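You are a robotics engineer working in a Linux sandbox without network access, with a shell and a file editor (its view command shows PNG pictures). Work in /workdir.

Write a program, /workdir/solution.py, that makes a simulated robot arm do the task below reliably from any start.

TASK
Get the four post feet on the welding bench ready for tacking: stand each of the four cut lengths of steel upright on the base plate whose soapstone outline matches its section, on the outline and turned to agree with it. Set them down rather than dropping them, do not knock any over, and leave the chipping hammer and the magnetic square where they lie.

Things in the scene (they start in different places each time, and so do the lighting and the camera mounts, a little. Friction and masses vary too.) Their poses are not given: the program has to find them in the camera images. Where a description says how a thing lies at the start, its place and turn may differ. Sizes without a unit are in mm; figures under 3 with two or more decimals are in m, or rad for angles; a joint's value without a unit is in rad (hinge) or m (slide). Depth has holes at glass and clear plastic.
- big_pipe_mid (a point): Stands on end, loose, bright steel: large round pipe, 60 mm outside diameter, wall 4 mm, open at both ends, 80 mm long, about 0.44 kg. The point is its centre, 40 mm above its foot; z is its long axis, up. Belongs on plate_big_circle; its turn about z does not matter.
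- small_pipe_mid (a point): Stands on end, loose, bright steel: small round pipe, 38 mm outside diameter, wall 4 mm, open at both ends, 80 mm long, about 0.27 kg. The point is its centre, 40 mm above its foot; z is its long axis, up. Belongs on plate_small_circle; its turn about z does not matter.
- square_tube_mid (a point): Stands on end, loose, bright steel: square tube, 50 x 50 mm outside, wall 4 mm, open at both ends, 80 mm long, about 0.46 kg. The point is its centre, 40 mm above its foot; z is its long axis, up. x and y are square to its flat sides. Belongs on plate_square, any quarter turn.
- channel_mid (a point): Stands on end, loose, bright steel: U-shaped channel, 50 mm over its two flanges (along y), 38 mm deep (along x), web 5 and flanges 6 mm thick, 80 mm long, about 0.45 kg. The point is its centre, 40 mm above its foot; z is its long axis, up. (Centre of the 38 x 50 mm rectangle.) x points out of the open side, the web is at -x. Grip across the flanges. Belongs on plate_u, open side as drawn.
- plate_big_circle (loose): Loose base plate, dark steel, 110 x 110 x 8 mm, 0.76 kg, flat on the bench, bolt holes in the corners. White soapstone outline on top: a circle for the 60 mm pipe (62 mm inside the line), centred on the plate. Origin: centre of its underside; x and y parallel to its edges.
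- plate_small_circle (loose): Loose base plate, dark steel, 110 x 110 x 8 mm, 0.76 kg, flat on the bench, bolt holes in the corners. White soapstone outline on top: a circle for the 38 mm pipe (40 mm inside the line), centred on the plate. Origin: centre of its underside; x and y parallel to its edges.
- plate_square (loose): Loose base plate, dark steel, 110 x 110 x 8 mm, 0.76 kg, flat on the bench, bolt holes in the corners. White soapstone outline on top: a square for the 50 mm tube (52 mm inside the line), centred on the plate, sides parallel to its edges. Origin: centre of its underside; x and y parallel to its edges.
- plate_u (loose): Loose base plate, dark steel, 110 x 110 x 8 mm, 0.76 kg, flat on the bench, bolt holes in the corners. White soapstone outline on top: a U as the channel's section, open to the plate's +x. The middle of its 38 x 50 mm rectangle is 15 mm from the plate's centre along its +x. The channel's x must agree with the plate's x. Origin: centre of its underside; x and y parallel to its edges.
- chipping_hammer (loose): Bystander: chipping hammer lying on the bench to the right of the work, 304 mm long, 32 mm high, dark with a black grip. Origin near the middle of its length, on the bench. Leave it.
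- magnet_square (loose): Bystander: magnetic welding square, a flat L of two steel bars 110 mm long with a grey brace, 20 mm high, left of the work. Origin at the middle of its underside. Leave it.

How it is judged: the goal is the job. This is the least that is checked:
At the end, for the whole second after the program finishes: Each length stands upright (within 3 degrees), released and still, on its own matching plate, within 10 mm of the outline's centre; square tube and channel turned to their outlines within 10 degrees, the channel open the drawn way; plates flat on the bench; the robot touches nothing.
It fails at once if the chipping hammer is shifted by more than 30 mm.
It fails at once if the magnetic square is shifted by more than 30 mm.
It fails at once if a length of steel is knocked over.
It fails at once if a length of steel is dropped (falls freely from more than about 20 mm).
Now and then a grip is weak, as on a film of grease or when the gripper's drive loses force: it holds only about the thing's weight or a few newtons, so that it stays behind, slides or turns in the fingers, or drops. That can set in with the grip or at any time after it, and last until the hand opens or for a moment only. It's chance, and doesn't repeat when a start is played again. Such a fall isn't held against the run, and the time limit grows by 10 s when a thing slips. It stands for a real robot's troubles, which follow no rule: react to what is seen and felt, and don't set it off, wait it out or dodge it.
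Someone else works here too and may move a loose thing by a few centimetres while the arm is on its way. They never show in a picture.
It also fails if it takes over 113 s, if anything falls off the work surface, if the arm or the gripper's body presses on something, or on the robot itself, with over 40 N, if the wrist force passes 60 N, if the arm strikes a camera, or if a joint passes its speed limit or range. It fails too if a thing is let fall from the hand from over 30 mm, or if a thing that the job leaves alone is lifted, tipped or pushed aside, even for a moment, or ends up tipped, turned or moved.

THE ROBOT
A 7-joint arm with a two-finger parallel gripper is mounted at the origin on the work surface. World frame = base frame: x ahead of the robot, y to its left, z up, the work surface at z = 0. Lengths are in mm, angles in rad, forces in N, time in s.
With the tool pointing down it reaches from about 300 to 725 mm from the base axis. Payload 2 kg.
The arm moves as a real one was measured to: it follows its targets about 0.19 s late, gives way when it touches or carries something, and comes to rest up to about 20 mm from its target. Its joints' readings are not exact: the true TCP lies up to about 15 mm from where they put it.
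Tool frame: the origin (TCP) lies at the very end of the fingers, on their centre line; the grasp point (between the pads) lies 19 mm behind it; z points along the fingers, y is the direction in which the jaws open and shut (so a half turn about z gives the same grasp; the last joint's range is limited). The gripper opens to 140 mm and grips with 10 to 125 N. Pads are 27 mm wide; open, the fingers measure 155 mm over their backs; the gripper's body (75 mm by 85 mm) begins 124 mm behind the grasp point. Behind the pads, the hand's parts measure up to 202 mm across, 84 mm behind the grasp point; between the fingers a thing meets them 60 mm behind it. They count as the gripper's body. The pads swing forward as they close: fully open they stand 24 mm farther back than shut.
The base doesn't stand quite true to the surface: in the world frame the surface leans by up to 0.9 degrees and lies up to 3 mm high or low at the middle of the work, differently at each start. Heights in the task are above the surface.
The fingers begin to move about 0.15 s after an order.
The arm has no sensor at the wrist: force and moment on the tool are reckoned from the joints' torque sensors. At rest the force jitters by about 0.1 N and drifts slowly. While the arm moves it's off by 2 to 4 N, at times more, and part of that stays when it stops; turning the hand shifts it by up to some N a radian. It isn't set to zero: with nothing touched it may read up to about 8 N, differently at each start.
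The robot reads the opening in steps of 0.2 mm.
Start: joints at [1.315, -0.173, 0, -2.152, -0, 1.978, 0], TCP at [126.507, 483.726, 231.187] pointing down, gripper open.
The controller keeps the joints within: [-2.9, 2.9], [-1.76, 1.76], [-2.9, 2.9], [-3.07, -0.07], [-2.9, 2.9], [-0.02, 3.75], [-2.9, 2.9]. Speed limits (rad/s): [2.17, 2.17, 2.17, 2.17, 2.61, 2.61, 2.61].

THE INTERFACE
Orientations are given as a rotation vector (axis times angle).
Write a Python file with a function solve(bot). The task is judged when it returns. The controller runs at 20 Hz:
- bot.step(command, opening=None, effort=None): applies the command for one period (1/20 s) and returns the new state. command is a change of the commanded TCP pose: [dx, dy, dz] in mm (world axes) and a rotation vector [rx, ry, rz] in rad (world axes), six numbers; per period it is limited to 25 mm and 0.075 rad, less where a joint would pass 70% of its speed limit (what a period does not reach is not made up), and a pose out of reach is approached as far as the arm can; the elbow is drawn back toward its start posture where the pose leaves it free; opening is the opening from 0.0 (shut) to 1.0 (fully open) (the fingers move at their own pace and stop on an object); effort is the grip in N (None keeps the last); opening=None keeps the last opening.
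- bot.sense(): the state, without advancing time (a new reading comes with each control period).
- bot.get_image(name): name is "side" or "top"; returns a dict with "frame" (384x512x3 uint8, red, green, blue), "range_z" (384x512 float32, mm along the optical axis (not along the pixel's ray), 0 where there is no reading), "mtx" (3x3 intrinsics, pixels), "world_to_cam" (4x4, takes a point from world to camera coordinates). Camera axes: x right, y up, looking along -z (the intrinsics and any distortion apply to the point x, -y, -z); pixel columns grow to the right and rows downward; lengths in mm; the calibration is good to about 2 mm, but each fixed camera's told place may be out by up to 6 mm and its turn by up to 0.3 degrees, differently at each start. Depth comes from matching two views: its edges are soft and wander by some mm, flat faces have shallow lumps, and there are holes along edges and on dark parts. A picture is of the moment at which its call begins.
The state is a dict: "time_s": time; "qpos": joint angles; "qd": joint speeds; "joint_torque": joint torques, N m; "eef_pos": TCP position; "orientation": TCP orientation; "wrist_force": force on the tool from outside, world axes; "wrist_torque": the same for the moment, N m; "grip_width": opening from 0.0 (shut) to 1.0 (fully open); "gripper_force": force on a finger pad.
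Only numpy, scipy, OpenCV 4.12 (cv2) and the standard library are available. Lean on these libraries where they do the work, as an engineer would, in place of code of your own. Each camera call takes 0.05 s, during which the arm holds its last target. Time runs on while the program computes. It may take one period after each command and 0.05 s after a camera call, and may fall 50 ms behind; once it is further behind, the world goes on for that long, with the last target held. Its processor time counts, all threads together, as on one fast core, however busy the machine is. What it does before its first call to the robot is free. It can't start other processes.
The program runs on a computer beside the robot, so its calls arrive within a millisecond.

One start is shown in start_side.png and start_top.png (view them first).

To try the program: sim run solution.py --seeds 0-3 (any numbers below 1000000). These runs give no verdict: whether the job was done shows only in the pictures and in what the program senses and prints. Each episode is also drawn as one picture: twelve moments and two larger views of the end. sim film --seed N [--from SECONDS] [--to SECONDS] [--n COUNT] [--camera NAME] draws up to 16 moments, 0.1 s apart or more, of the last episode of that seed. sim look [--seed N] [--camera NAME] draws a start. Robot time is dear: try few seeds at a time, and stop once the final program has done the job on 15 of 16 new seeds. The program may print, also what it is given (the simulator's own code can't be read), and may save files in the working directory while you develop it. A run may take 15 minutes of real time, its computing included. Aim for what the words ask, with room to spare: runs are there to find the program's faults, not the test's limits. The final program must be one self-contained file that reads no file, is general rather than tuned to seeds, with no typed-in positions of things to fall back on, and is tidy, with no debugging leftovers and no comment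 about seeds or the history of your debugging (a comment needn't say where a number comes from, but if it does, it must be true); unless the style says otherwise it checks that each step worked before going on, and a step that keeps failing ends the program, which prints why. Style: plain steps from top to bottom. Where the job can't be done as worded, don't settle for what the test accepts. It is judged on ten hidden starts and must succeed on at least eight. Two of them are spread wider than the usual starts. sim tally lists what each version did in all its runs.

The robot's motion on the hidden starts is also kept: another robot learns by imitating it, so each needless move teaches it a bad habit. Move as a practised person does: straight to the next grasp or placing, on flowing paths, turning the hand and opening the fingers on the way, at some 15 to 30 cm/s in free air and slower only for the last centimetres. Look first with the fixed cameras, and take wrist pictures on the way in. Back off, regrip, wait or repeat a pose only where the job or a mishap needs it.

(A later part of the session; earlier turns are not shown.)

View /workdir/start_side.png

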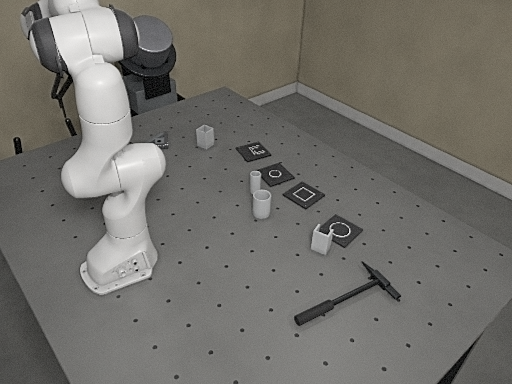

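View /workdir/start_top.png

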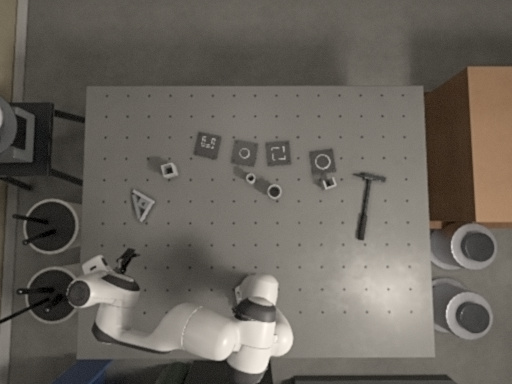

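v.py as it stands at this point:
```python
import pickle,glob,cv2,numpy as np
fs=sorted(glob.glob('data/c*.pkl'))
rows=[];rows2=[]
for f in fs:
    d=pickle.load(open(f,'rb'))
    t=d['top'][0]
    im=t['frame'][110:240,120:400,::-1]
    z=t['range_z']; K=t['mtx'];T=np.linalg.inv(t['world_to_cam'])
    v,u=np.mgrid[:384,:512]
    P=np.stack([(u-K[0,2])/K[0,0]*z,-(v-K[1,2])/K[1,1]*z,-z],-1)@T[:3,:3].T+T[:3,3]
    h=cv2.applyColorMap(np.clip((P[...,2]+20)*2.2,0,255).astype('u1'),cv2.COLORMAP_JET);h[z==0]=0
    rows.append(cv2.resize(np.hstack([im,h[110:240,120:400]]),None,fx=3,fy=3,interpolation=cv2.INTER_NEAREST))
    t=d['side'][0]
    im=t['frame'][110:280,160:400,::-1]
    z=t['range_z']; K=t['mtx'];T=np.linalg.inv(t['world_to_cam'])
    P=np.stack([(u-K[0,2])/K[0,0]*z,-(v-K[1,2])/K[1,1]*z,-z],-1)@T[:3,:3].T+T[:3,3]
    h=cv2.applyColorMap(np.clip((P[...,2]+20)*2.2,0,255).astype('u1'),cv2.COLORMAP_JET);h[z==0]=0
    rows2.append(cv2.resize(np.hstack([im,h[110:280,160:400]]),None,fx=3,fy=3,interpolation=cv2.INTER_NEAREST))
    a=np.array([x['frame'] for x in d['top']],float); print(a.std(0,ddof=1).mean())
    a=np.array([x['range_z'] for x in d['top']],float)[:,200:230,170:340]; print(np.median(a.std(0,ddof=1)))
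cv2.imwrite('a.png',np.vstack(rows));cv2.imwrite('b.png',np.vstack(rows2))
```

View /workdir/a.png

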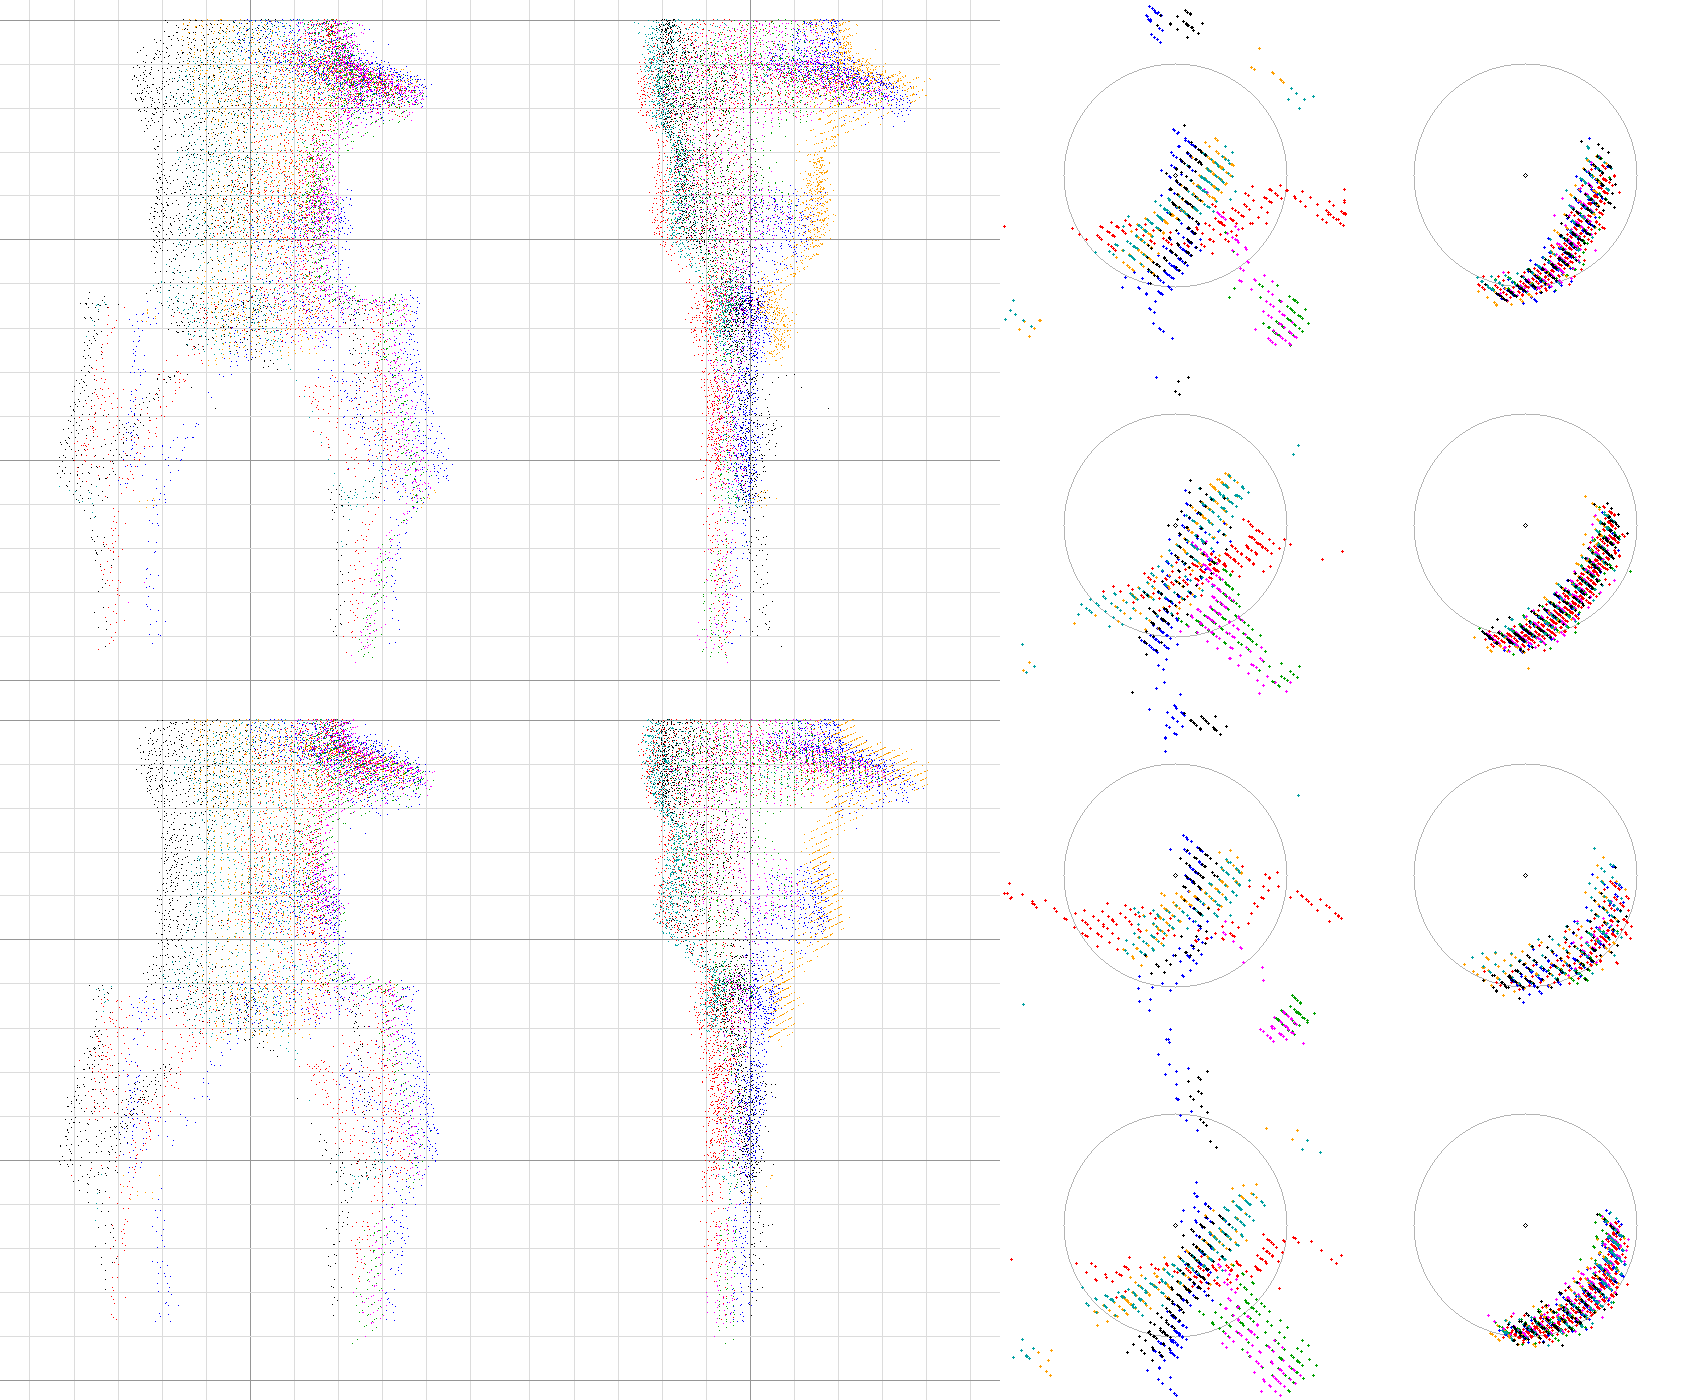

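```bash
cd /workdir; cat > v4.py <<'E'
import pickle,glob,cv2,numpy as np
v,u=np.mgrid[:384,:512]
def cloud(t):
    z=t['range_z']; K=t['mtx'];T=np.linalg.inv(t['world_to_cam'])
    return np.stack([(u-K[0,2])/K[0,0]*z,-(v-K[1,2])/K[1,1]*z,-z],-1)@T[:3,:3].T+T[:3,3],T[2,3]
rows=[]
for f in ('data/s2309.pkl','data/s2310.pkl'):
  log,shots=pickle.load(open(f,'rb'))
  for cam in ('side','top'):
    r=[];E=[]
    for t in (shots[0][cam][0],shots[0][cam][1],shots[1][cam][0],shots[8][cam][0]):
        P,H=cloud(t); m0=(P[...,0]>100)&(P[...,0]<800)&(abs(P[...,1])<650)&(abs(P[...,2])<30);m=m0
        A=np.dstack([P[...,:2],np.ones(u.shape)])
        for _ in range(4):
            c=np.linalg.lstsq(A[m],P[...,2][m],rcond=None)[0]; e=P[...,2]-A@c; m=m0&(abs(e)<8)
        ez=e/H*t['range_z']
        b=cv2.GaussianBlur(ez*m,(0,0),4)/(cv2.GaussianBlur(m*1.,(0,0),4)+1e-6)
        print(cam,np.degrees(c[:2]).round(2),(c@[500,0,1]).round(1),'range err',ez[m].std().round(2),'lowfreq',b[m].std().round(2))
        im=cv2.applyColorMap(np.clip(b*12+128,0,255).astype('u1'),cv2.COLORMAP_JET);im[~m0]=0
        r.append(im[60:360,60:510])
    rows.append(np.hstack(r))
cv2.imwrite('a.png',np.vstack(rows))
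t=shots[2]['side'][0]
np.set_printoptions(linewidth=250)
log,shots=pickle.load(open('data/s2309.pkl','rb'))
tl=[]
for k in (2,5,7,9,3):
    sh=shots[k];t=sh['side'][0];K=t['mtx']
    c=t['world_to_cam']@np.r_[sh['s']['eef_pos']+[0,0,100],1]
    x,y=int(K[0,2]+K[0,0]*c[0]/-c[2]),int(K[1,2]-K[0,0]*c[1]/-c[2])
    g=t['frame'][y-50:y+55,x-42:x+42,::-1]/255.
    tl.append(cv2.resize((g**.6*330).clip(0,255).astype('u1'),None,fx=5,fy=5,interpolation=cv2.INTER_CUBIC))
cv2.imwrite('b.png',np.hstack(tl[:4]))
E
python3 v4.py
```

View /workdir/a.png

View /workdir/b.png

```text
side [-0.66  0.05] -0.6 range err 4.36 lowfreq 2.14
side [-0.6   0.04] -0.4 range err 4.33 lowfreq 2.11
side [-0.64  0.05] -0.5 range err 4.43 lowfreq 2.26
side [-0.59  0.04] -0.5 range err 4.32 lowfreq 2.08
top [-0.62 -0.17] -4.6 range err 3.75 lowfreq 1.19
top [-0.62 -0.19] -4.7 range err 3.76 lowfreq 1.11
top [-0.64 -0.19] -4.5 range err 3.78 lowfreq 1.19
top [-0.6  -0.18] -4.7 range err 3.79 lowfreq 1.23
side [0.09 0.96] 3.6 range err 4.54 lowfreq 2.42
side [0.14 0.94] 3.6 range err 4.44 lowfreq 2.28
side [0.1  0.97] 3.7 range err 4.45 lowfreq 2.28
side [0.12 0.97] 3.7 range err 4.42 lowfreq 2.15
top [0.03 0.75] -4.0 range err 3.7 lowfreq 1.11
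top [0.02 0.72] -4.1 range err 3.74 lowfreq 1.2
top [0.04 0.73] -4.0 range err 3.72 lowfreq 1.09
top [0.01 0.73] -4.2 range err 3.71 lowfreq 1.08
```

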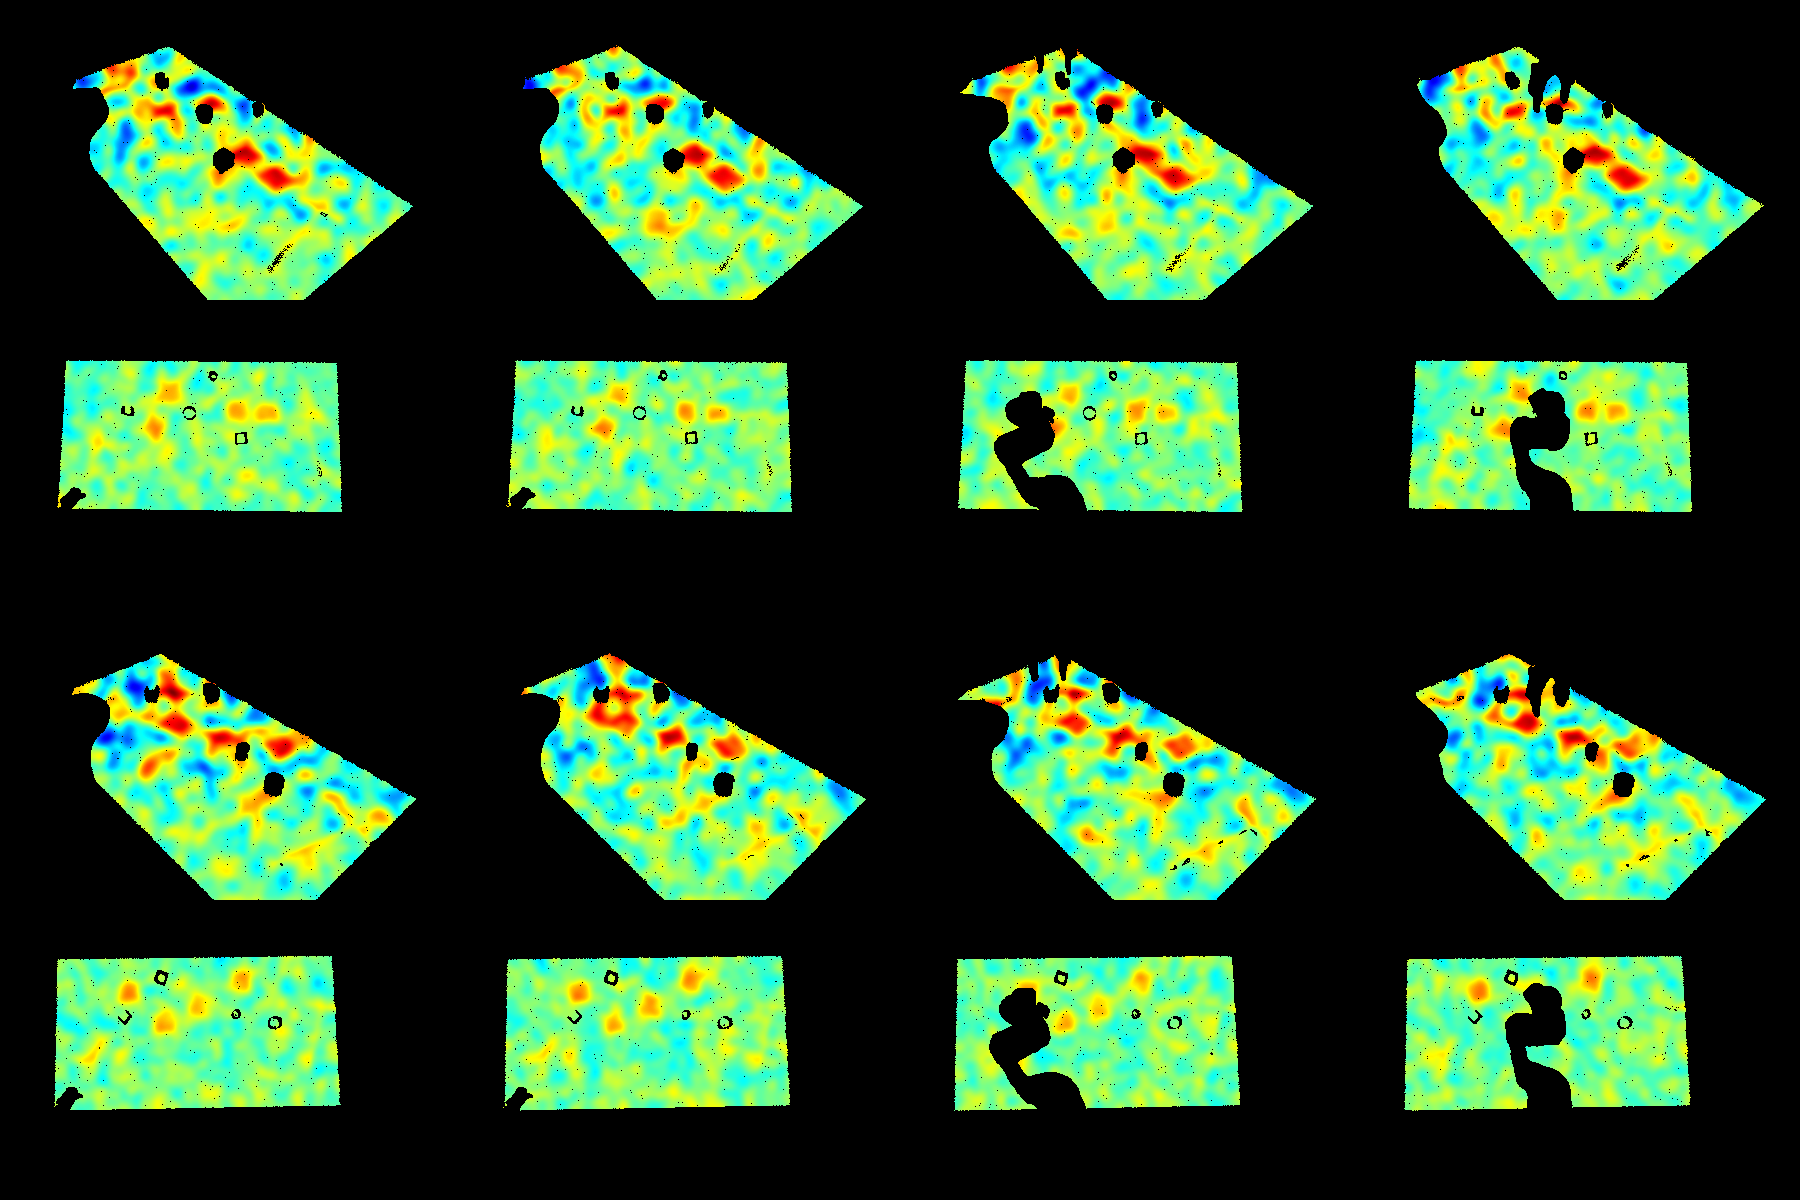

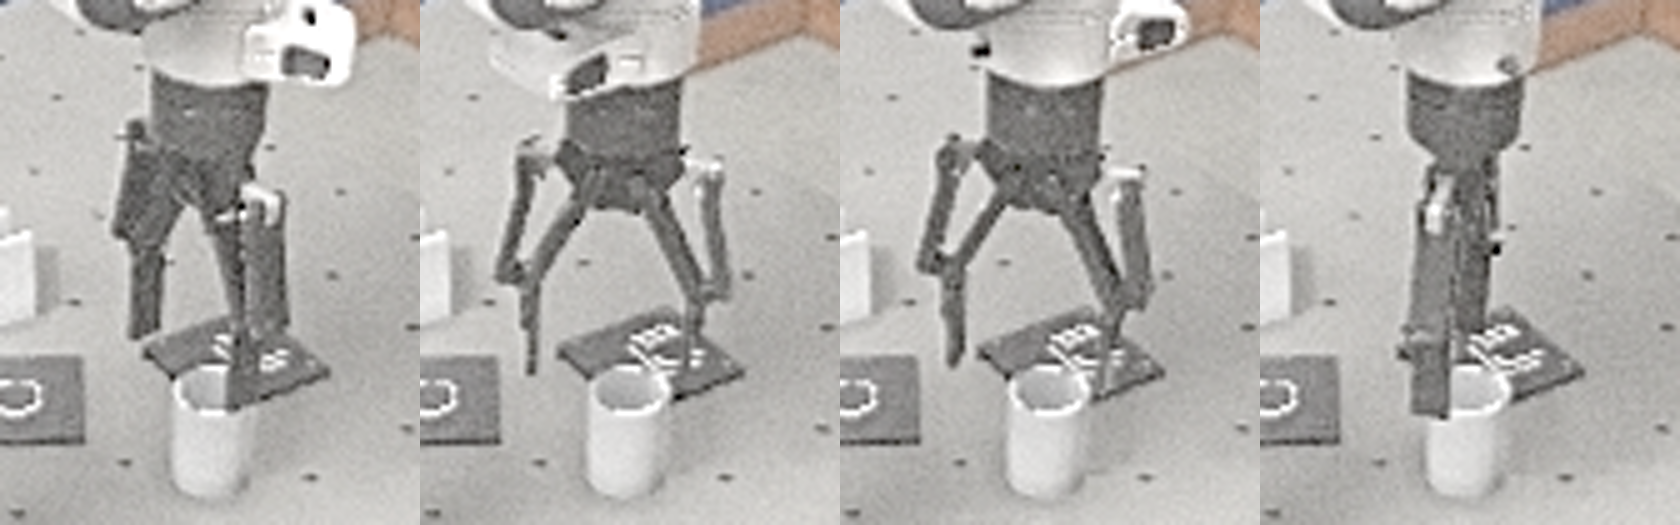

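```bash
cd /workdir; cat > p1.py <<'E'
"""Stand four cut lengths of steel on the base plates marked for them.

Everything is measured in the bench frame: the world as the side camera sees it, levelled so that
the bench is z = 0. The side camera also watches the hand, so the errors of its mount and of the
arm's joint readings cancel. Units are mm, rad, N and s.
"""
import itertools
from collections import deque
from dataclasses import dataclass

import cv2
import numpy as np
from scipy.optimize import linear_sum_assignment
from scipy.spatial.transform import Rotation

cv2.setNumThreads(1)

LENGTH = 80.0
PLATE_HALF, PLATE_TOP = 55.0, 8.0
REACH = (270.0, 800.0)          # ring about the base in which things are looked for


class Failure(Exception):
    """The job cannot go on; the message says why."""


def turn(yaw):
    """Matrix of a turn about z."""
    c, s = np.cos(yaw), np.sin(yaw)
    return np.array([[c, -s, 0], [s, c, 0], [0, 0, 1]])


def wrap(angle, period=2 * np.pi):
    return (angle + period / 2) % period - period / 2


def grid(*axes):
    """All combinations of the values on the axes, one to a row."""
    return np.stack(np.meshgrid(*axes, indexing="ij"), -1).reshape(-1, len(axes))


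def blur(image, sigma):
    return cv2.GaussianBlur(image.astype(np.float32), (0, 0), sigma)


def peak(score):
    """Value and sub-pixel (column, row) of the maximum of a score map."""
    _, best, _, (col, row) = cv2.minMaxLoc(score)
    place = []
    for line, i in ((score[row], col), (score[:, col], row)):
        inner = 0 < i < len(line) - 1
        bend = 2 * line[i] - line[i - 1] - line[i + 1] if inner else 0
        place.append(i + ((line[i + 1] - line[i - 1]) / (2 * bend) if bend > 0 else 0))
    return best, np.array(place)


# ---------------------------------------------------------------- the things

class Section:
    """Shape of one length of steel and of the outline drawn for it."""

    def __init__(self, name, width, period, solid, outline_x=0.0, balance_x=0.0):
        self.name = name
        self.width = width              # across the jaws
        self.period = period            # turn after which it looks the same, 0 if round
        self.outline_x = outline_x      # outline's centre along the plate's x
        self.balance_x = balance_x      # centre of mass along its own x
        cells = np.arange(-49.5, 50)
        mask = solid(*np.meshgrid(cells, cells)).astype(np.uint8)
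        contours, _ = cv2.findContours(mask, cv2.RETR_LIST, cv2.CHAIN_APPROX_NONE)
        walls = np.vstack(contours)[:, 0] + cells[0]
        self.radius = np.hypot(*walls.T).max()
        self.hull = cv2.convexHull(walls.astype(np.float32))[:, 0]
        rim = np.argwhere(mask)[:, ::-1] + cells[0]
        levels = np.arange(0, LENGTH, 2.0)
        self.surface = np.vstack([np.c_[rim, np.full(len(rim), LENGTH)]] + [
            np.c_[walls[i % 2::2], np.full(len(walls[i % 2::2]), z)] for i, z in enumerate(levels)])
        if name != "channel":
            cv2.drawContours(mask, contours, -1, 1, cv2.FILLED)
            cv2.fillConvexPoly(mask, np.int32(self.hull - cells[0]), 1)
        away = cv2.distanceTransform(1 - mask, cv2.DIST_L2, 3)
        self.chalk = np.argwhere((away > 1.2) & (away < 4.4))[:, ::-1] + cells[0] + [outline_x, 0]

    def yaws(self, step):
        return np.arange(0, self.period - 1e-6, step) if self.period else np.zeros(1)


def ring(size, outer):
    return (size < outer) & (size > outer - 4)


SECTIONS = [
    Section("big pipe", 60, 0, lambda x, y: ring(np.hypot(x, y), 30)),
    Section("small pipe", 38, 0, lambda x, y: ring(np.hypot(x, y), 19)),
    Section("square tube", 50, np.pi / 2, lambda x, y: ring(np.maximum(abs(x), abs(y)), 25)),
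    Section("channel", 50, 2 * np.pi,
            lambda x, y: (abs(x) < 19) & (abs(y) < 25) & ((x < -14) | (abs(y) > 19)),
            outline_x=15.0, balance_x=-4.8),
]


@dataclass(eq=False)
class Job:
    """One length and its plate. A pose is (x, y, yaw)."""
    section: Section
    steel: np.ndarray
    plate: np.ndarray
    placed: bool = False

    @property
    def outline(self):
        return self.plate + turn(self.plate[2]) @ [self.section.outline_x, 0, 0]


# ---------------------------------------------------------------- the cameras

class Camera:
    """A fixed camera, placed in the bench frame by the plane it sees."""

    def __init__(self, name, image):
        self.name = name
        self.matrix = np.asarray(image["mtx"]) @ np.diag([1, -1, -1])
        self.told = np.linalg.inv(image["world_to_cam"])
        self.to_bench = np.eye(4)
        self.shift(np.eye(4), image["range_z"].shape)
        points = (self.eye + self.rays * image["range_z"][..., None])[::3, ::3].reshape(-1, 3)
        points = points[in_reach(points) & (abs(points[:, 2]) < 40)]
        flat, plane = np.c_[points[:, :2], np.ones(len(points))], np.array([0, 0, np.median(points[:, 2])])
        for band in (20, 10, 6, 5, 5):
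            on = abs(points[:, 2] - flat @ plane) < band
            plane = np.linalg.lstsq(flat[on], points[on, 2], rcond=None)[0]
        level = np.eye(4)
        level[:3, :3] = Rotation.from_rotvec([-plane[1], plane[0], 0]).as_matrix()
        level[2, 3] = -plane[2]
        self.shift(level, image["range_z"].shape)

    def shift(self, motion, shape=None):
        """Move the camera by a rigid motion."""
        self.to_bench = motion @ self.to_bench
        pose = self.to_bench @ self.told
        self.eye = pose[:3, 3]
        self.lens = self.matrix @ pose[:3, :3].T
        self.unlens = np.linalg.inv(self.lens)
        rows, cols = np.indices(shape or self.rays.shape[:2])
        self.rays = (np.dstack([cols, rows, np.ones_like(rows)]) @ self.unlens.T).astype(np.float32)

    def project(self, points):
        """Pixels and depths of bench points."""
        seen = (points - self.eye) @ self.lens.T
        return seen[..., :2] / seen[..., 2:], seen[..., 2]

    def point(self, pixel, depth=None, height=None):
        """Bench point on a pixel's ray, at the given depth or height."""
        ray = self.unlens @ [*pixel, 1]
        return self.eye + ray * (depth if height is None else (height - self.eye[2]) / ray[2])


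def in_reach(points):
    radius = np.hypot(points[..., 0], points[..., 1])
    return (radius > REACH[0]) & (radius < REACH[1]) & (points[..., 0] > 0.4 * radius)


class View:
    """One picture: log brightness, its slopes, and height above the bench at each pixel."""

    def __init__(self, camera, image):
        self.camera = camera
        self.depth = image["range_z"]
        self.valid = self.depth > 0
        self.height = np.where(self.valid, np.float32(camera.eye[2]) + camera.rays[..., 2] * self.depth, 0)
        self.light = np.log(cv2.cvtColor(image["frame"], cv2.COLOR_RGB2GRAY).astype(np.float32) + 15)
        smooth = blur(self.light, 0.6)
        self.slope = np.dstack([cv2.Sobel(smooth, -1, 1, 0, scale=1 / 8), cv2.Sobel(smooth, -1, 0, 1, scale=1 / 8)])
        self.raised = cv2.dilate((self.height > 24).astype(np.uint8), np.ones((5, 5))).astype(np.float32)
        self.overhead = cv2.dilate((self.height > LENGTH + 30).astype(np.uint8), np.ones((7, 7))) > 0


def sample(image, pixels):
    """Interpolated values at a 2-d array of pixels."""
    return cv2.remap(image, pixels.astype(np.float32), None, cv2.INTER_LINEAR)


def crop(image, corner, size):
    """Window of an image; zero where it passes the border."""
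    cols, rows = np.meshgrid(*(np.arange(c, c + n, dtype=np.float32) for c, n in zip(corner, size)))
    return cv2.remap(image.astype(np.float32, copy=False), cols, rows, cv2.INTER_NEAREST)


# ---------------------------------------------------------------- finding the lengths

def draw_heights(camera, points):
    """Height picture that the camera would give of the surface points, and its corner pixel."""
    pixels, _ = camera.project(points)
    corner = np.floor(pixels.min(0)).astype(int) - 3
    cols, rows = np.ceil(pixels.max(0)).astype(int) + 4 - corner
    cell = ((pixels - corner + 0.5) * 2).astype(int)
    fine = np.zeros(4 * rows * cols)
    np.maximum.at(fine, cell[:, 1] * 2 * cols + cell[:, 0], points[:, 2])
    fine = cv2.morphologyEx(fine.reshape(2 * rows, -1), cv2.MORPH_CLOSE, np.ones((3, 3)))
    return blur(cv2.resize(fine, (cols, rows), interpolation=cv2.INTER_AREA), 0.7), corner


def match_heights(view, points, radius, weight):
    """Slide the drawn heights over the seen ones.

    Returns the squared height explained, that as a share of what the model should explain where
    it is in view (1 is a perfect match), the share in view, and the shift in pixels."""
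    model, corner = draw_heights(view.camera, points)
    window = corner - radius, np.array(model.shape[::-1]) + 2 * radius
    weight = crop(weight, *window)
    seen = cv2.matchTemplate(crop(view.height, *window) * weight, model, cv2.TM_CCORR)
    expected = cv2.matchTemplate(weight, model ** 2, cv2.TM_CCORR)
    gain, place = peak(2 * seen - expected)
    expected = expected[round(place[1]), round(place[0])]
    return gain, gain / (expected + 1), expected / (model ** 2).sum(), place - radius


def fit_steel(view, section, pose, yaws, span, weight, base=0.0):
    """Best pose of a standing length within span of pose; with the scores of match_heights."""
    middle = np.array([pose[0], pose[1], base + 0.75 * LENGTH])
    pixel, depth = view.camera.project(middle)
    radius = int(span * view.camera.matrix[0, 0] / depth) + 1
    fits = [match_heights(view, section.surface @ turn(yaw).T + [pose[0], pose[1], base], radius, weight)
            for yaw in yaws]
    _, (best, _) = peak(np.float32([[fit[0] for fit in fits]]))
    *scores, shift = fits[round(best)]
    yaw = np.interp(best, np.arange(len(yaws)), yaws)
    return np.r_[view.camera.point(pixel + shift, height=middle[2])[:2], yaw], *scores


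def find_blobs(top):
    """Places of the things about as high as a standing length."""
    points = top.camera.eye + top.camera.rays * top.depth[..., None]
    tall = (blur(top.height, 0.7) > 38) & in_reach(points) & top.valid & ~top.overhead
    count, labels = cv2.connectedComponents(cv2.dilate(tall.astype(np.uint8), np.ones((4, 4))))
    blobs = [points[tall & (labels == i)] for i in range(1, count)]
    return [(b.min(0) + b.max(0))[:2] / 2 for b in blobs if len(b) >= 4 and np.ptp(b[:, :2], axis=0).max() < 170]


# ---------------------------------------------------------------- finding the plates

EDGE_NORMALS = np.repeat([[1, 0], [0, 1], [-1, 0], [0, -1]], 16, axis=0)
EDGE_POINTS = PLATE_HALF * EDGE_NORMALS + np.tile(np.linspace(-48, 48, 16), 4)[:, None] * EDGE_NORMALS[:, ::-1]


def edge_scores(view, places, yaw):
    """For a plate at each of the places: sum of the evidence on its edges, and the share in view."""
    camera, spin = view.camera, turn(yaw)[:2, :2]
    points, normals = EDGE_POINTS @ spin.T + places.mean(0), EDGE_NORMALS @ spin.T
    facing = ((camera.eye[:2] - points) * normals).sum(1) > 0
    points = np.c_[points, np.where(facing, 0, PLATE_TOP)]
    pixels, _ = camera.project(points)
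    along = camera.project(points + np.c_[-normals[:, 1], normals[:, 0], 0 * facing])[0] - pixels
    along /= np.linalg.norm(along, axis=1, keepdims=True)
    across = np.c_[-along[:, 1], along[:, 0]]
    centres, _ = camera.project(np.c_[places, np.zeros(len(places))])
    pixels, _ = camera.project(points + np.c_[places - places.mean(0), np.zeros(len(places))][:, None])
    slope, clear = sample(view.slope, pixels), 1 - sample(view.raised, pixels)
    step = slope[..., 0] * across[:, 0] + slope[..., 1] * across[:, 1]
    stray = slope[..., 0] * along[:, 0] + slope[..., 1] * along[:, 1]
    step = np.maximum(step, -0.4 * step) - 0.5 * abs(stray)
    return (clear * step / (abs(step) + 0.06)).mean(1), clear.mean(1)


def search_plate(views, pose, span, step, yaw_span, yaw_step):
    """Best plate pose on a grid about pose, with its evidence and the share of it in view."""
    offsets = np.arange(-span, span + step / 2, step)
    places = pose[:2] + grid(offsets, offsets)
    best = None
    for yaw in pose[2] + np.arange(-yaw_span, yaw_span + yaw_step / 2, yaw_step):
        score, clear = np.sum([edge_scores(view, places, yaw) for view in views], 0)
        i = score.argmax()
        if best is None or score[i] > best[1]:
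            best = np.r_[places[i], yaw], score[i], clear[i]
    return best


def refine_plate(views, pose):
    pose = search_plate(views, pose, 4, 2, 0.05, 0.025)[0]
    return search_plate(views, pose, 1.2, 0.6, 0.008, 0.008)


def chalk_scores(view, pose):
    """Correlation of a plate's face with each outline at each quarter turn of the plate."""
    cells = np.arange(-44.0, 45, 2)
    face = np.c_[grid(cells, cells), np.full(len(cells) ** 2, PLATE_TOP)] @ turn(pose[2]).T + [*pose[:2], 0]
    pixels = view.camera.project(face)[0].reshape(len(cells), -1, 2)
    light, clear = sample(view.light, pixels), 1 - sample(view.raised, pixels)
    light = (light - blur(light * clear, 6) / (blur(clear, 6) + 1e-3)) * clear
    scores = np.zeros((len(SECTIONS), 4))
    for i, section in enumerate(SECTIONS):
        drawn = blur(np.histogram2d(*section.chalk.T, bins=len(cells), range=[[-45, 45]] * 2)[0], 1)
        drawn -= blur(drawn, 6)
        for k in range(4):
            scores[i, k] = (light * np.rot90(drawn, k)).sum() / np.linalg.norm(drawn)
    return scores / (np.linalg.norm(light) + 1)


def find_plates(top, side):
    """Poses of the four plates in each view, in the order of SECTIONS."""
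    cell = 5
    xs, ys = np.arange(0, REACH[1], cell), np.arange(-REACH[1], REACH[1], cell)
    ground = grid(xs, ys, [PLATE_TOP]).reshape(len(xs), len(ys), 3)
    pixels, _ = top.camera.project(ground)
    light, height = sample(top.light, pixels), sample(top.height, pixels)
    clear = (1 - sample(top.raised, pixels)) * (height > -15)
    dark = cv2.medianBlur((40 * light).astype(np.uint8), 51) / 40 - light
    likely = blur(clear * (np.clip(dark / 0.2, 0, 1) + np.clip(height, -12, 12) / PLATE_TOP), 6) * in_reach(ground)
    found = []
    for _ in range(7):
        row, col = np.unravel_index(likely.argmax(), likely.shape)
        cv2.circle(likely, (int(col), int(row)), 80 // cell, 0, cv2.FILLED)
        pose = search_plate([top], np.r_[ground[row, col, :2], 0], 24, 4, 0.75, 0.1)[0]
        pose, score, _ = refine_plate([top], pose)
        if any(np.hypot(*(pose - other[0])[:2]) < 90 for other in found):
            continue
        beside, beside_score, _ = refine_plate([side], search_plate([side], pose, 24, 3, 0, 1)[0])
        found.append((pose, beside, score + beside_score, chalk_scores(top, pose) + chalk_scores(side, beside)))
    return found
E
cat > t1.py <<'E'
import pickle,glob,time
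from p1 import *
np.set_printoptions(suppress=True,precision=2,linewidth=200)
def starts():
    for f in sorted(glob.glob('data/c*.pkl')): yield f,pickle.load(open(f,'rb'))
    for f in sorted(glob.glob('data/s*.pkl')): yield f,pickle.load(open(f,'rb'))[1][0]
for f,d in starts():
    print(f)
    t0=time.time()
    C={n:Camera(n,d[n][0]) for n in ('top','side')}
    top,side=[View(C[n],d[n][0]) for n in ('top','side')]
    t1=time.time()
    fp=find_plates(top,side);t2=time.time()
    for p,b,s,c in fp: print(' plate',p,b-p,round(s,2),c.max(1),c[3])
    bl=find_blobs(top)
    for b in bl:
        r=[fit_steel(top,s,b,s.yaws(.2),20,top.valid&~top.overhead) for s in SECTIONS]
        k=int(np.argmax([x[1] for x in r]));s=SECTIONS[k];p=r[k][0]
        print(' blob',b,np.array([x[1]/1e4 for x in r]),s.name,p,np.array(r[k][2:]))
        for i in range(3):
            o=[]
            for n in ('top','side'):
                v=View(C[n],d[n][i])
                q=fit_steel(v,s,p,p[2]+np.arange(-3,4)*.1 if s.period else [0],25,v.valid&~v.overhead)
                o+=[q[0]-p,np.array(q[2:])]
            print('      ',*o)
    print(t1-t0,t2-t1,time.time()-t2)
E
OMP_NUM_THREADS=1 python3 t1.py
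```

```text
data/c0_865.pkl
 plate [ 537.6 -371.4   -0.2] [1.4  1.4  0.01] 1.35 [ 0.76 -0.35  1.46  0.39] [0.38 0.36 0.39 0.33]
 plate [472.4    5.4    0.27] [1.6  2.   0.03] 1.14 [ 0.7  -0.35  0.39  0.12] [0.12 0.08 0.01 0.03]
 plate [ 444.6  -229.6     0.29] [ 2.4  -0.6   0.01] 1.12 [-0.57  1.1  -0.37 -0.03] [-0.03 -0.08 -0.08 -0.06]
 plate [551.   412.     0.03] [3.   0.6  0.01] 1.1 [-0.04  0.03  0.07  0.87] [ 0.87 -0.24  0.31 -0.17]
 plate [ 512.   -548.6     0.26] [-8.6  -3.6  -0.06] 0.36 [-0.18 -0.06 -0.15  0.08] [ 0.08 -0.   -0.02 -0.05]
 blob [ 661.09 -159.08] [15.98  4.12 16.3  13.57] square tube [ 659.35 -156.14    1.18] [0.47 0.91]
       [-0.18 -0.35 -0.01] [0.52 0.91] [-2.84 -2.35 -0.19] [0.85 0.91]
       [ 0.94 -0.75 -0.01] [0.4  0.83] [-0.38 -1.85 -0.3 ] [0.92 0.9 ]
       [-0.09 -0.05 -0.  ] [0.51 0.91] [-0.85 -2.46 -0.3 ] [0.91 0.93]
 blob [559.31 110.72] [-13.53   8.01 -11.79  -2.12] small pipe [555.2  107.73   0.  ] [0.47 0.89]
       [0.07 0.29 0.  ] [0.51 0.93] [-2.18  1.72  0.  ] [0.72 0.83]
       [2.51 0.74 0.  ] [0.71 0.67] [0.   4.24 0.  ] [0.72 0.85]
       [ 0.83 -0.09  0.  ] [0.6  0.91] [-0.21  3.95  0.  ] [0.77 0.77]
 blob [434.73 165.54] [-1.97  0.77 -0.13  9.53] channel [434.51 178.76   1.02] [0.6  0.74]
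       [ 0.26 -0.18 -0.  ] [0.6  0.74] [ 0.41  6.86 -0.19] [0.85 0.76]
       [ 1.   -1.75  0.  ] [0.52 0.84] [ 3.46  9.51 -0.3 ] [0.8  0.86]
       [-0.4   0.33  0.03] [0.6  0.94] [ 1.31  6.66 -0.3 ] [0.8  0.76]
 blob [435.66 243.57] [ 7.45  0.62 11.1   9.7 ] square tube [419.05 262.1    0.  ] [0.44 0.78]
       [ 0.29 -0.01 -0.06] [0.51 0.77] [ 0.89 -2.83  0.1 ] [0.89 0.93]
       [ 0.66 -1.38 -0.05] [0.52 0.92] [ 2.36 -2.57  0.09] [0.91 0.91]
       [ 0.64  0.11 -0.07] [0.5 0.9] [ 2.7  -1.69  0.13] [0.93 0.94]
 blob [414.04 286.37] [ 6.29  0.92 11.22  8.61] square tube [419.   264.13   1.4 ] [0.49 0.71]
       [ 0.06 -1.94  0.09] [0.51 0.72] [ 1.22 -3.9   0.3 ] [0.89 0.93]
       [ 1.02 -3.47  0.08] [0.52 0.93] [ 2.82 -3.85  0.3 ] [0.91 0.91]
       [ 0.47 -1.81  0.09] [0.48 0.87] [ 3.2  -3.06  0.3 ] [0.93 0.94]
0.03476715087890625 0.10639071464538574 0.4867980480194092
data/c1_864.pkl
 plate [418.4  104.6   -0.28] [  1.8 -15.6   0. ] 1.42 [ 1.45 -0.63  0.99  0.2 ] [0.15 0.17 0.2  0.14]
 plate [ 528.4  -351.4    -0.24] [  1.6  -14.4    0.02] 1.44 [ 0.06 -0.05  0.36  1.31] [ 1.31 -0.26  0.43 -0.22]
 plate [666.6  -14.4    0.11] [  0.8  -17.4   -0.01] 1.41 [ 0.86 -0.32  1.36  0.38] [0.38 0.32 0.34 0.34]
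 plate [503.4  -55.4    0.33] [  2.4  -15.6    0.02] 1.38 [-0.55  1.43 -0.37 -0.06] [-0.12 -0.06 -0.1  -0.07]
 plate [ 463.8  -567.6     0.09] [-15.   -17.6    0.03] 0.44 [-0.25  0.02 -0.14  0.15] [-0.08  0.05  0.15 -0.15]
 plate [391.  495.   -0.5] [  7.2  -15.4    0.05] 0.56 [ 0.05 -0.06  0.01  0.2 ] [ 0.2  -0.23  0.06 -0.08]
 blob [605.62 218.9 ] [18.38  4.09 20.38 16.16] square tube [582.41 214.15   0.  ] [0.73 0.75]
       [-2.49 -0.13  0.05] [0.72 0.82] [ -2.57 -19.92   0.04] [0.89 0.93]
       [-3.35  1.23  0.06] [0.75 0.8 ] [ -2.6  -19.32  -0.07] [0.97 0.87]
       [-3.57  0.63  0.08] [0.73 0.83] [ -0.01 -17.96  -0.09] [0.92 0.94]
 blob [580.11  81.27] [-15.67   4.84 -11.32  -4.17] small pipe [574.58  92.36   0.  ] [0.5  0.51]
       [ 0.12 -0.38  0.  ] [0.59 0.48] [ -1.98 -17.43   0.  ] [0.77 0.93]
       [-1.3  -1.27  0.  ] [0.45 0.79] [ -2.61 -20.27   0.  ] [0.85 0.94]
       [-1.46 -2.14  0.  ] [0.44 0.72] [ -4.46 -21.06   0.  ] [0.75 0.82]
 blob [ 563.9  -188.19] [ 9.54 -0.01  8.75  8.07] big pipe [ 541.03 -181.08    0.  ] [0.37 0.74]
       [ 0.14 -0.07  0.  ] [0.42 0.74] [ -0.12 -16.9    0.  ] [0.84 0.87]
       [1.4  1.53 0.  ] [0.48 0.88] [  0.8 -17.5   0. ] [0.89 0.81]
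       [2.21 0.07 0.  ] [0.43 0.8 ] [  1.13 -17.64   0.  ] [0.86 0.95]
 blob [558.2  214.86] [18.64  3.2  20.89 17.29] square tube [581.23 214.24   0.  ] [0.77 0.75]
       [-1.43 -0.01  0.04] [0.78 0.75] [ -1.22 -19.8    0.05] [0.89 0.94]
       [-1.97  1.47  0.03] [0.83 0.71] [ -1.39 -19.05   0.03] [0.96 0.87]
       [-2.29  0.6   0.05] [0.78 0.76] [  1.23 -17.87  -0.1 ] [0.91 0.94]
 blob [ 525.39 -164.59] [ 8.77 -0.22  8.52  8.78] channel [ 544.21 -178.71    3.88] [0.39 0.81]
       [-0.26  0.69 -0.01] [0.36 0.82] [ -2.74 -18.73  -0.3 ] [1.08 0.92]
       [1.63 2.97 0.24] [0.3  0.93] [ -4.2  -20.72   0.3 ] [1.06 0.9 ]
       [0.74 0.53 0.16] [0.23 0.83] [ -0.76 -19.23  -0.3 ] [1.12 0.98]
 blob [417.34 315.67] [ 5.63  7.59  9.5  18.41] channel [418.25 312.32   6.2 ] [0.68 0.99]
       [-0.04  0.47 -0.07] [0.72 0.98] [  1.76 -17.03   0.07] [0.83 0.96]
       [-2.17 -0.26 -0.07] [0.74 0.83] [  0.92 -19.72  -0.07] [0.74 0.89]
       [-0.41 -0.36 -0.1 ] [0.79 0.87] [  0.95 -17.22  -0.06] [0.83 0.9 ]
0.03168606758117676 0.10498428344726562 0.5692954063415527
data/c2_860.pkl
 plate [ 697.4  -110.4     0.37] [-12.    -3.    -0.03] 1.45 [-0.62  1.46 -0.4  -0.04] [-0.14 -0.04 -0.13 -0.06]
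 plate [649.6  104.     0.47] [-12.6  -6.6   0. ] 1.44 [ 0.88 -0.32  1.4   0.39] [0.39 0.32 0.37 0.31]
 plate [472.6  102.4    0.15] [-12.    -5.4    0.01] 1.43 [ 0.14 -0.08  0.35  1.25] [ 1.25 -0.27  0.41 -0.27]
 plate [ 539.   -149.8    -0.41] [-11.4   -3.8   -0.01] 1.26 [ 1.34 -0.59  0.9   0.21] [0.15 0.21 0.11 0.14]
 plate [358.6  511.4    0.08] [ 2.   -2.4  -0.06] 0.44 [ 0.13 -0.09  0.05  0.16] [ 0.16 -0.19  0.01  0.02]
 blob [ 641.13 -267.76] [23.36 11.08 27.76 22.25] square tube [ 638.52 -267.37    1.17] [0.68 0.93]
       [-0.01  0.01 -0.01] [0.71 0.93] [-12.91  -3.8   -0.1 ] [0.9  0.94]
       [ 0.53  0.09 -0.01] [0.73 0.87] [-13.95  -4.33  -0.04] [0.86 0.95]
       [ 0.16  0.65 -0.03] [0.72 0.84] [-13.3   -3.39  -0.04] [0.88 0.93]
 blob [640.27 234.25] [20.72  0.14 16.77 11.1 ] big pipe [617.53 226.26   0.  ] [0.64 0.81]
       [-1.43  0.21  0.  ] [0.7 0.8] [-18.32 -11.48   0.  ] [0.85 0.92]
       [-1.24  0.84  0.  ] [0.67 0.87] [-18.52 -11.55   0.  ] [0.79 0.91]
       [-0.96  1.58  0.  ] [0.76 0.85] [-17.93 -10.56   0.  ] [0.8  0.93]
 blob [598.57 220.71] [21.76  1.24 17.8  13.33] big pipe [616.17 226.39   0.  ] [0.73 0.82]
       [-0.07  0.08  0.  ] [0.7  0.81] [-16.13 -10.92   0.  ] [0.89 0.88]
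       [0.04 0.75 0.  ] [0.68 0.88] [-16.77 -12.1    0.  ] [0.79 0.91]
       [0.49 1.38 0.  ] [0.74 0.88] [-16.19 -10.27   0.  ] [0.85 0.88]
 blob [464.53 230.15] [ 4.33  3.16  6.23 12.83] channel [449.93 215.2    5.27] [0.63 0.71]
       [-0.19 -0.19  0.04] [0.66 0.74] [-12.05  -4.62  -0.07] [0.92 0.91]
       [-0.36  0.64  0.06] [0.63 0.76] [-10.91  -4.47  -0.07] [0.97 0.91]
       [-0.07 -0.93  0.02] [0.65 0.8 ] [-12.18  -3.45  -0.05] [0.92 0.88]
 blob [ 446.25 -252.47] [-13.47   8.61 -12.13  -1.53] small pipe [ 445.18 -249.93    0.  ] [0.55 0.75]
       [-0.36  0.09  0.  ] [0.57 0.75] [-11.35  -3.94   0.  ] [0.8  0.98]
       [-0.1   0.96  0.  ] [0.49 0.94] [-9.58 -2.25  0.  ] [0.9  0.96]
       [-0.18  0.68  0.  ] [0.56 0.68] [-9.52 -2.02  0.  ] [0.86 0.97]
 blob [431.63 203.38] [ 4.5   3.06  5.38 13.31] channel [448.85 214.92   5.33] [0.66 0.73]
       [0.57 0.06 0.01] [0.65 0.76] [-11.26  -5.08  -0.13] [0.92 0.92]
       [0.89 1.11 0.02] [0.59 0.8 ] [-9.66 -4.43 -0.17] [1.02 0.85]
       [ 0.81 -0.62 -0.02] [0.65 0.81] [-11.06  -3.55  -0.12] [1.01 0.81]
0.027883052825927734 0.11159777641296387 0.5308794975280762
data/c3_866.pkl
 plate [ 584.8 -268.6   -0. ] [-0.6   6.   -0.02] 1.44 [ 0.08 -0.09  0.23  1.13] [ 1.13 -0.19  0.38 -0.22]
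 plate [653.4  175.4   -0.47] [-2.4   8.2  -0.02] 1.25 [ 1.31 -0.62  0.97  0.22] [0.18 0.22 0.14 0.12]
 plate [447.6  103.     0.17] [-2.4   6.    0.01] 1.39 [ 0.87 -0.35  1.41  0.42] [0.33 0.42 0.35 0.33]
 plate [456.6  -50.6    0.51] [-0.8   5.2   0.01] 1.33 [-0.56  1.42 -0.37 -0.08] [-0.11 -0.08 -0.11 -0.09]
 plate [407.6  535.     0.77] [-1.8  -0.8  -0.06] 0.63 [-0.01 -0.05 -0.01  0.07] [-0.14  0.07 -0.03 -0.01]
 blob [629.18  36.97] [-15.93   7.13 -11.32  -2.47] small pipe [630.3   46.09   0.  ] [0.59 0.62]
       [-0.25  0.26  0.  ] [0.62 0.57] [-6.87  9.51  0.  ] [0.9  0.87]
       [-3.73  1.49  0.  ] [0.48 0.93] [-9.71  5.38  0.  ] [0.95 0.86]
       [-3.1   0.79  0.  ] [0.47 0.76] [-10.54   5.63   0.  ] [0.91 0.88]
 blob [581.76 335.94] [18.83 10.04 18.6  15.53] big pipe [578.42 331.4    0.  ] [0.52 0.93]
       [-0.09 -0.01  0.  ] [0.53 0.92] [-7.29  1.65  0.  ] [0.78 0.78]
       [-0.47 -0.99  0.  ] [0.52 0.81] [-8.76  0.26  0.  ] [0.76 0.88]
       [-0.01 -0.17  0.  ] [0.51 0.84] [-6.6   5.36  0.  ] [0.9  0.86]
 blob [590.18 -66.15] [ 2.89  6.46  5.01 15.8 ] channel [589.04 -64.58   0.28] [0.65 0.92]
       [-0.25 -0.15 -0.  ] [0.64 0.96] [-2.44  0.56 -0.12] [0.94 0.9 ]
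       [ 0.17  1.04 -0.02] [0.62 0.85] [-1.28  0.43 -0.07] [0.91 0.91]
       [2.86 1.05 0.05] [0.63 0.76] [-1.56 -0.04 -0.01] [0.94 0.84]
 blob [ 457.31 -205.02] [ 9.87  3.23 12.26 10.52] square tube [ 460.35 -201.77    1.4 ] [0.4  0.86]
       [ 0.05  0.02 -0.06] [0.43 0.86] [-2.31  4.96  0.03] [0.87 0.97]
       [ 0.99  1.69 -0.04] [0.43 0.69] [-2.69  4.75 -0.06] [0.82 0.93]
       [ 0.08  1.29 -0.08] [0.45 0.84] [-3.65  5.46 -0.06] [0.87 0.95]
0.032473087310791016 0.1105184555053711 0.36037516593933105
data/s2309.pkl
 plate [474.6  212.6   -0.62] [-2.4  1.6  0. ] 1.42 [-0.58  1.41 -0.38 -0.04] [-0.04 -0.11 -0.05 -0.17]
 plate [ 556.   -169.4    -0.03] [ 0.6   2.   -0.04] 1.09 [ 0.75 -0.33  1.29  0.42] [0.31 0.32 0.31 0.42]
 plate [646.2  147.6   -0.05] [-1.6   3.   -0.02] 1.21 [0.13 0.02 0.25 0.92] [ 0.92 -0.13  0.26 -0.19]
 plate [ 546.4  -313.     -0.07] [2.2  2.4  0.02] 1.39 [ 1.49 -0.59  0.88  0.17] [0.11 0.14 0.17 0.16]
 plate [390.   470.     0.44] [ 8.2  10.6   0.03] 0.53 [-0.08  0.23 -0.05  0.03] [-0.1  -0.27  0.02  0.03]
 blob [714.68 -58.91] [-15.49  11.16  -9.91   0.67] small pipe [712.75 -57.01   0.  ] [0.58 0.83]
       [-0.   -0.24  0.  ] [0.61 0.83] [1.86 6.63 0.  ] [0.9  0.91]
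       [2.99 0.11 0.  ] [0.76 0.74] [-0.14  4.99  0.  ] [0.89 0.8 ]
       [ 1.44 -0.17  0.  ] [0.61 0.81] [-0.36  4.08  0.  ] [0.81 0.96]
 blob [545.58 335.52] [ 5.35 10.21  9.95 20.2 ] channel [547.69 331.43   6.2 ] [0.64 0.99]
       [-0.15  0.38 -0.07] [0.67 0.98] [-4.21  1.86 -0.04] [0.94 0.92]
       [-0.09  0.83 -0.05] [0.58 0.94] [-4.66  1.53 -0.05] [0.96 0.88]
       [ 0.09 -0.17 -0.01] [0.68 0.85] [-4.43  3.34 -0.06] [0.96 0.89]
 blob [562.78  59.46] [10.85 -2.78  7.42  4.86] big pipe [539.85  50.39   0.  ] [0.53 0.67]
       [-0.79  0.02  0.  ] [0.57 0.67] [-2.09 -0.38  0.  ] [0.84 0.91]
       [-0.05 -0.87  0.  ] [0.48 0.67] [-0.87  0.11  0.  ] [0.89 0.91]
       [-0.84 -0.35  0.  ] [0.54 0.67] [-2.99 -1.24  0.  ] [0.84 0.85]
 blob [ 428.05 -164.31] [ 9.    0.39 13.48 10.01] square tube [ 427.49 -183.61    0.14] [0.57 0.8 ]
       [-0.18 -0.06 -0.03] [0.62 0.76] [ 2.83  1.75 -0.04] [1.  0.9]
       [ 2.23 -1.48  0.  ] [0.59 0.74] [ 0.13 -0.1  -0.01] [0.9  0.92]
       [-1.09 -1.44 -0.03] [0.6  0.99] [1.89 0.63 0.02] [0.92 0.97]
 blob [ 428.47 -205.79] [ 8.82 -0.74 13.63  9.99] square tube [ 427.41 -183.29    0.13] [0.55 0.79]
       [-0.1  -0.34 -0.02] [0.61 0.77] [ 2.88  1.42 -0.04] [1.  0.9]
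       [ 2.33 -1.73  0.02] [0.59 0.74] [ 0.16 -0.43 -0.01] [0.9  0.92]
       [-0.99 -1.77 -0.02] [0.6  0.99] [1.97 0.21 0.01] [0.92 0.97]
0.021886348724365234 0.0987861156463623 0.45101094245910645
data/s2310.pkl
 plate [633.   313.4    0.05] [-3.   -3.   -0.02] 1.39 [ 1.25 -0.59  0.88  0.21] [0.1  0.21 0.13 0.13]
 plate [ 678.6  -214.6    -0.23] [-1.6   0.6   0.01] 1.47 [-0.6   1.41 -0.42 -0.08] [-0.08 -0.1  -0.11 -0.12]
 plate [492.4 150.    0.2] [-3.6 -0.6  0. ] 1.44 [ 0.88 -0.32  1.42  0.36] [0.36 0.36 0.33 0.31]
 plate [569.   -32.    -0.39] [-2.4   3.    0.02] 1.41 [ 0.11 -0.07  0.36  1.35] [ 1.35 -0.2   0.38 -0.23]
 plate [186.6  208.4    0.06] [ -8.2  -29.2    0.04] 0.28 [ 0.03 -0.19  0.03  0.04] [ 0.04 -0.25  0.03 -0.14]
 plate [350.   478.8    0.09] [12.6   6.6   0.02] 0.4 [ 0.09 -0.13 -0.02  0.06] [-0.03 -0.06  0.02  0.06]
 plate [ 474.2  -532.     -0.48] [27.4   8.4   0.05] 0.36 [0.13 0.03 0.2  0.25] [ 0.25 -0.02  0.14  0.12]
 blob [693.81 160.18] [26.82  8.71 30.43 25.45] square tube [690.85 157.96   1.2 ] [0.73 0.96]
       [ 0.06 -0.01  0.  ] [0.79 0.96] [-5.22  0.24 -0.11] [0.93 0.89]
       [-1.73 -0.72  0.01] [0.78 0.88] [-5.87  1.28 -0.09] [0.92 0.88]
       [-0.06 -0.83  0.03] [0.74 0.87] [-7.64 -0.02 -0.08] [0.84 0.93]
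 blob [ 521.88 -179.3 ] [-10.06  11.3   -8.48   0.9 ] small pipe [ 519.08 -175.93    0.  ] [0.67 0.85]
       [0.15 0.13 0.  ] [0.73 0.8 ] [-4.79 -1.45  0.  ] [0.91 0.96]
       [-1.68  0.71  0.  ] [0.65 0.75] [-7.05 -2.62  0.  ] [0.83 0.92]
       [-1.89  1.34  0.  ] [0.53 0.76] [-7.88 -2.44  0.  ] [0.81 0.87]
 blob [503.9  309.81] [-6.25  0.16 -3.9   8.95] channel [513.59 320.1    0.8 ] [0.51 0.64]
       [ 0.12  0.28 -0.02] [0.57 0.62] [-4.53 -3.09  0.05] [0.88 0.88]
       [-0.37  0.24 -0.03] [0.54 0.89] [-7.15 -4.65 -0.03] [0.87 0.88]
       [ 2.19 -0.14 -0.01] [0.43 0.86] [-5.78 -2.   -0.01] [0.86 0.85]
 blob [ 482.64 -368.92] [19.02  2.58 17.1  15.3 ] big pipe [ 477.02 -349.09    0.  ] [0.61 0.75]
       [-0.3   0.13  0.  ] [0.61 0.79] [-3.79 -1.48  0.  ] [0.84 0.9 ]
       [ 0.11 -0.02  0.  ] [0.62 0.91] [-3.91 -0.29  0.  ] [0.81 0.98]
       [0.47 1.01 0.  ] [0.65 0.7 ] [-4.68 -0.66  0.  ] [0.9  0.93]
 blob [ 469.55 -330.72] [19.85  2.42 18.02 15.64] big pipe [ 476.89 -349.05    0.  ] [0.64 0.77]
       [-0.08  0.14  0.  ] [0.62 0.79] [-3.69 -1.55  0.  ] [0.83 0.9 ]
       [ 0.32 -0.01  0.  ] [0.62 0.91] [-3.86 -0.38  0.  ] [0.81 0.98]
       [0.71 1.04 0.  ] [0.65 0.7 ] [-4.56 -0.75  0.  ] [0.9  0.93]
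0.023363113403320312 0.1149129867553711 0.3939530849456787
```

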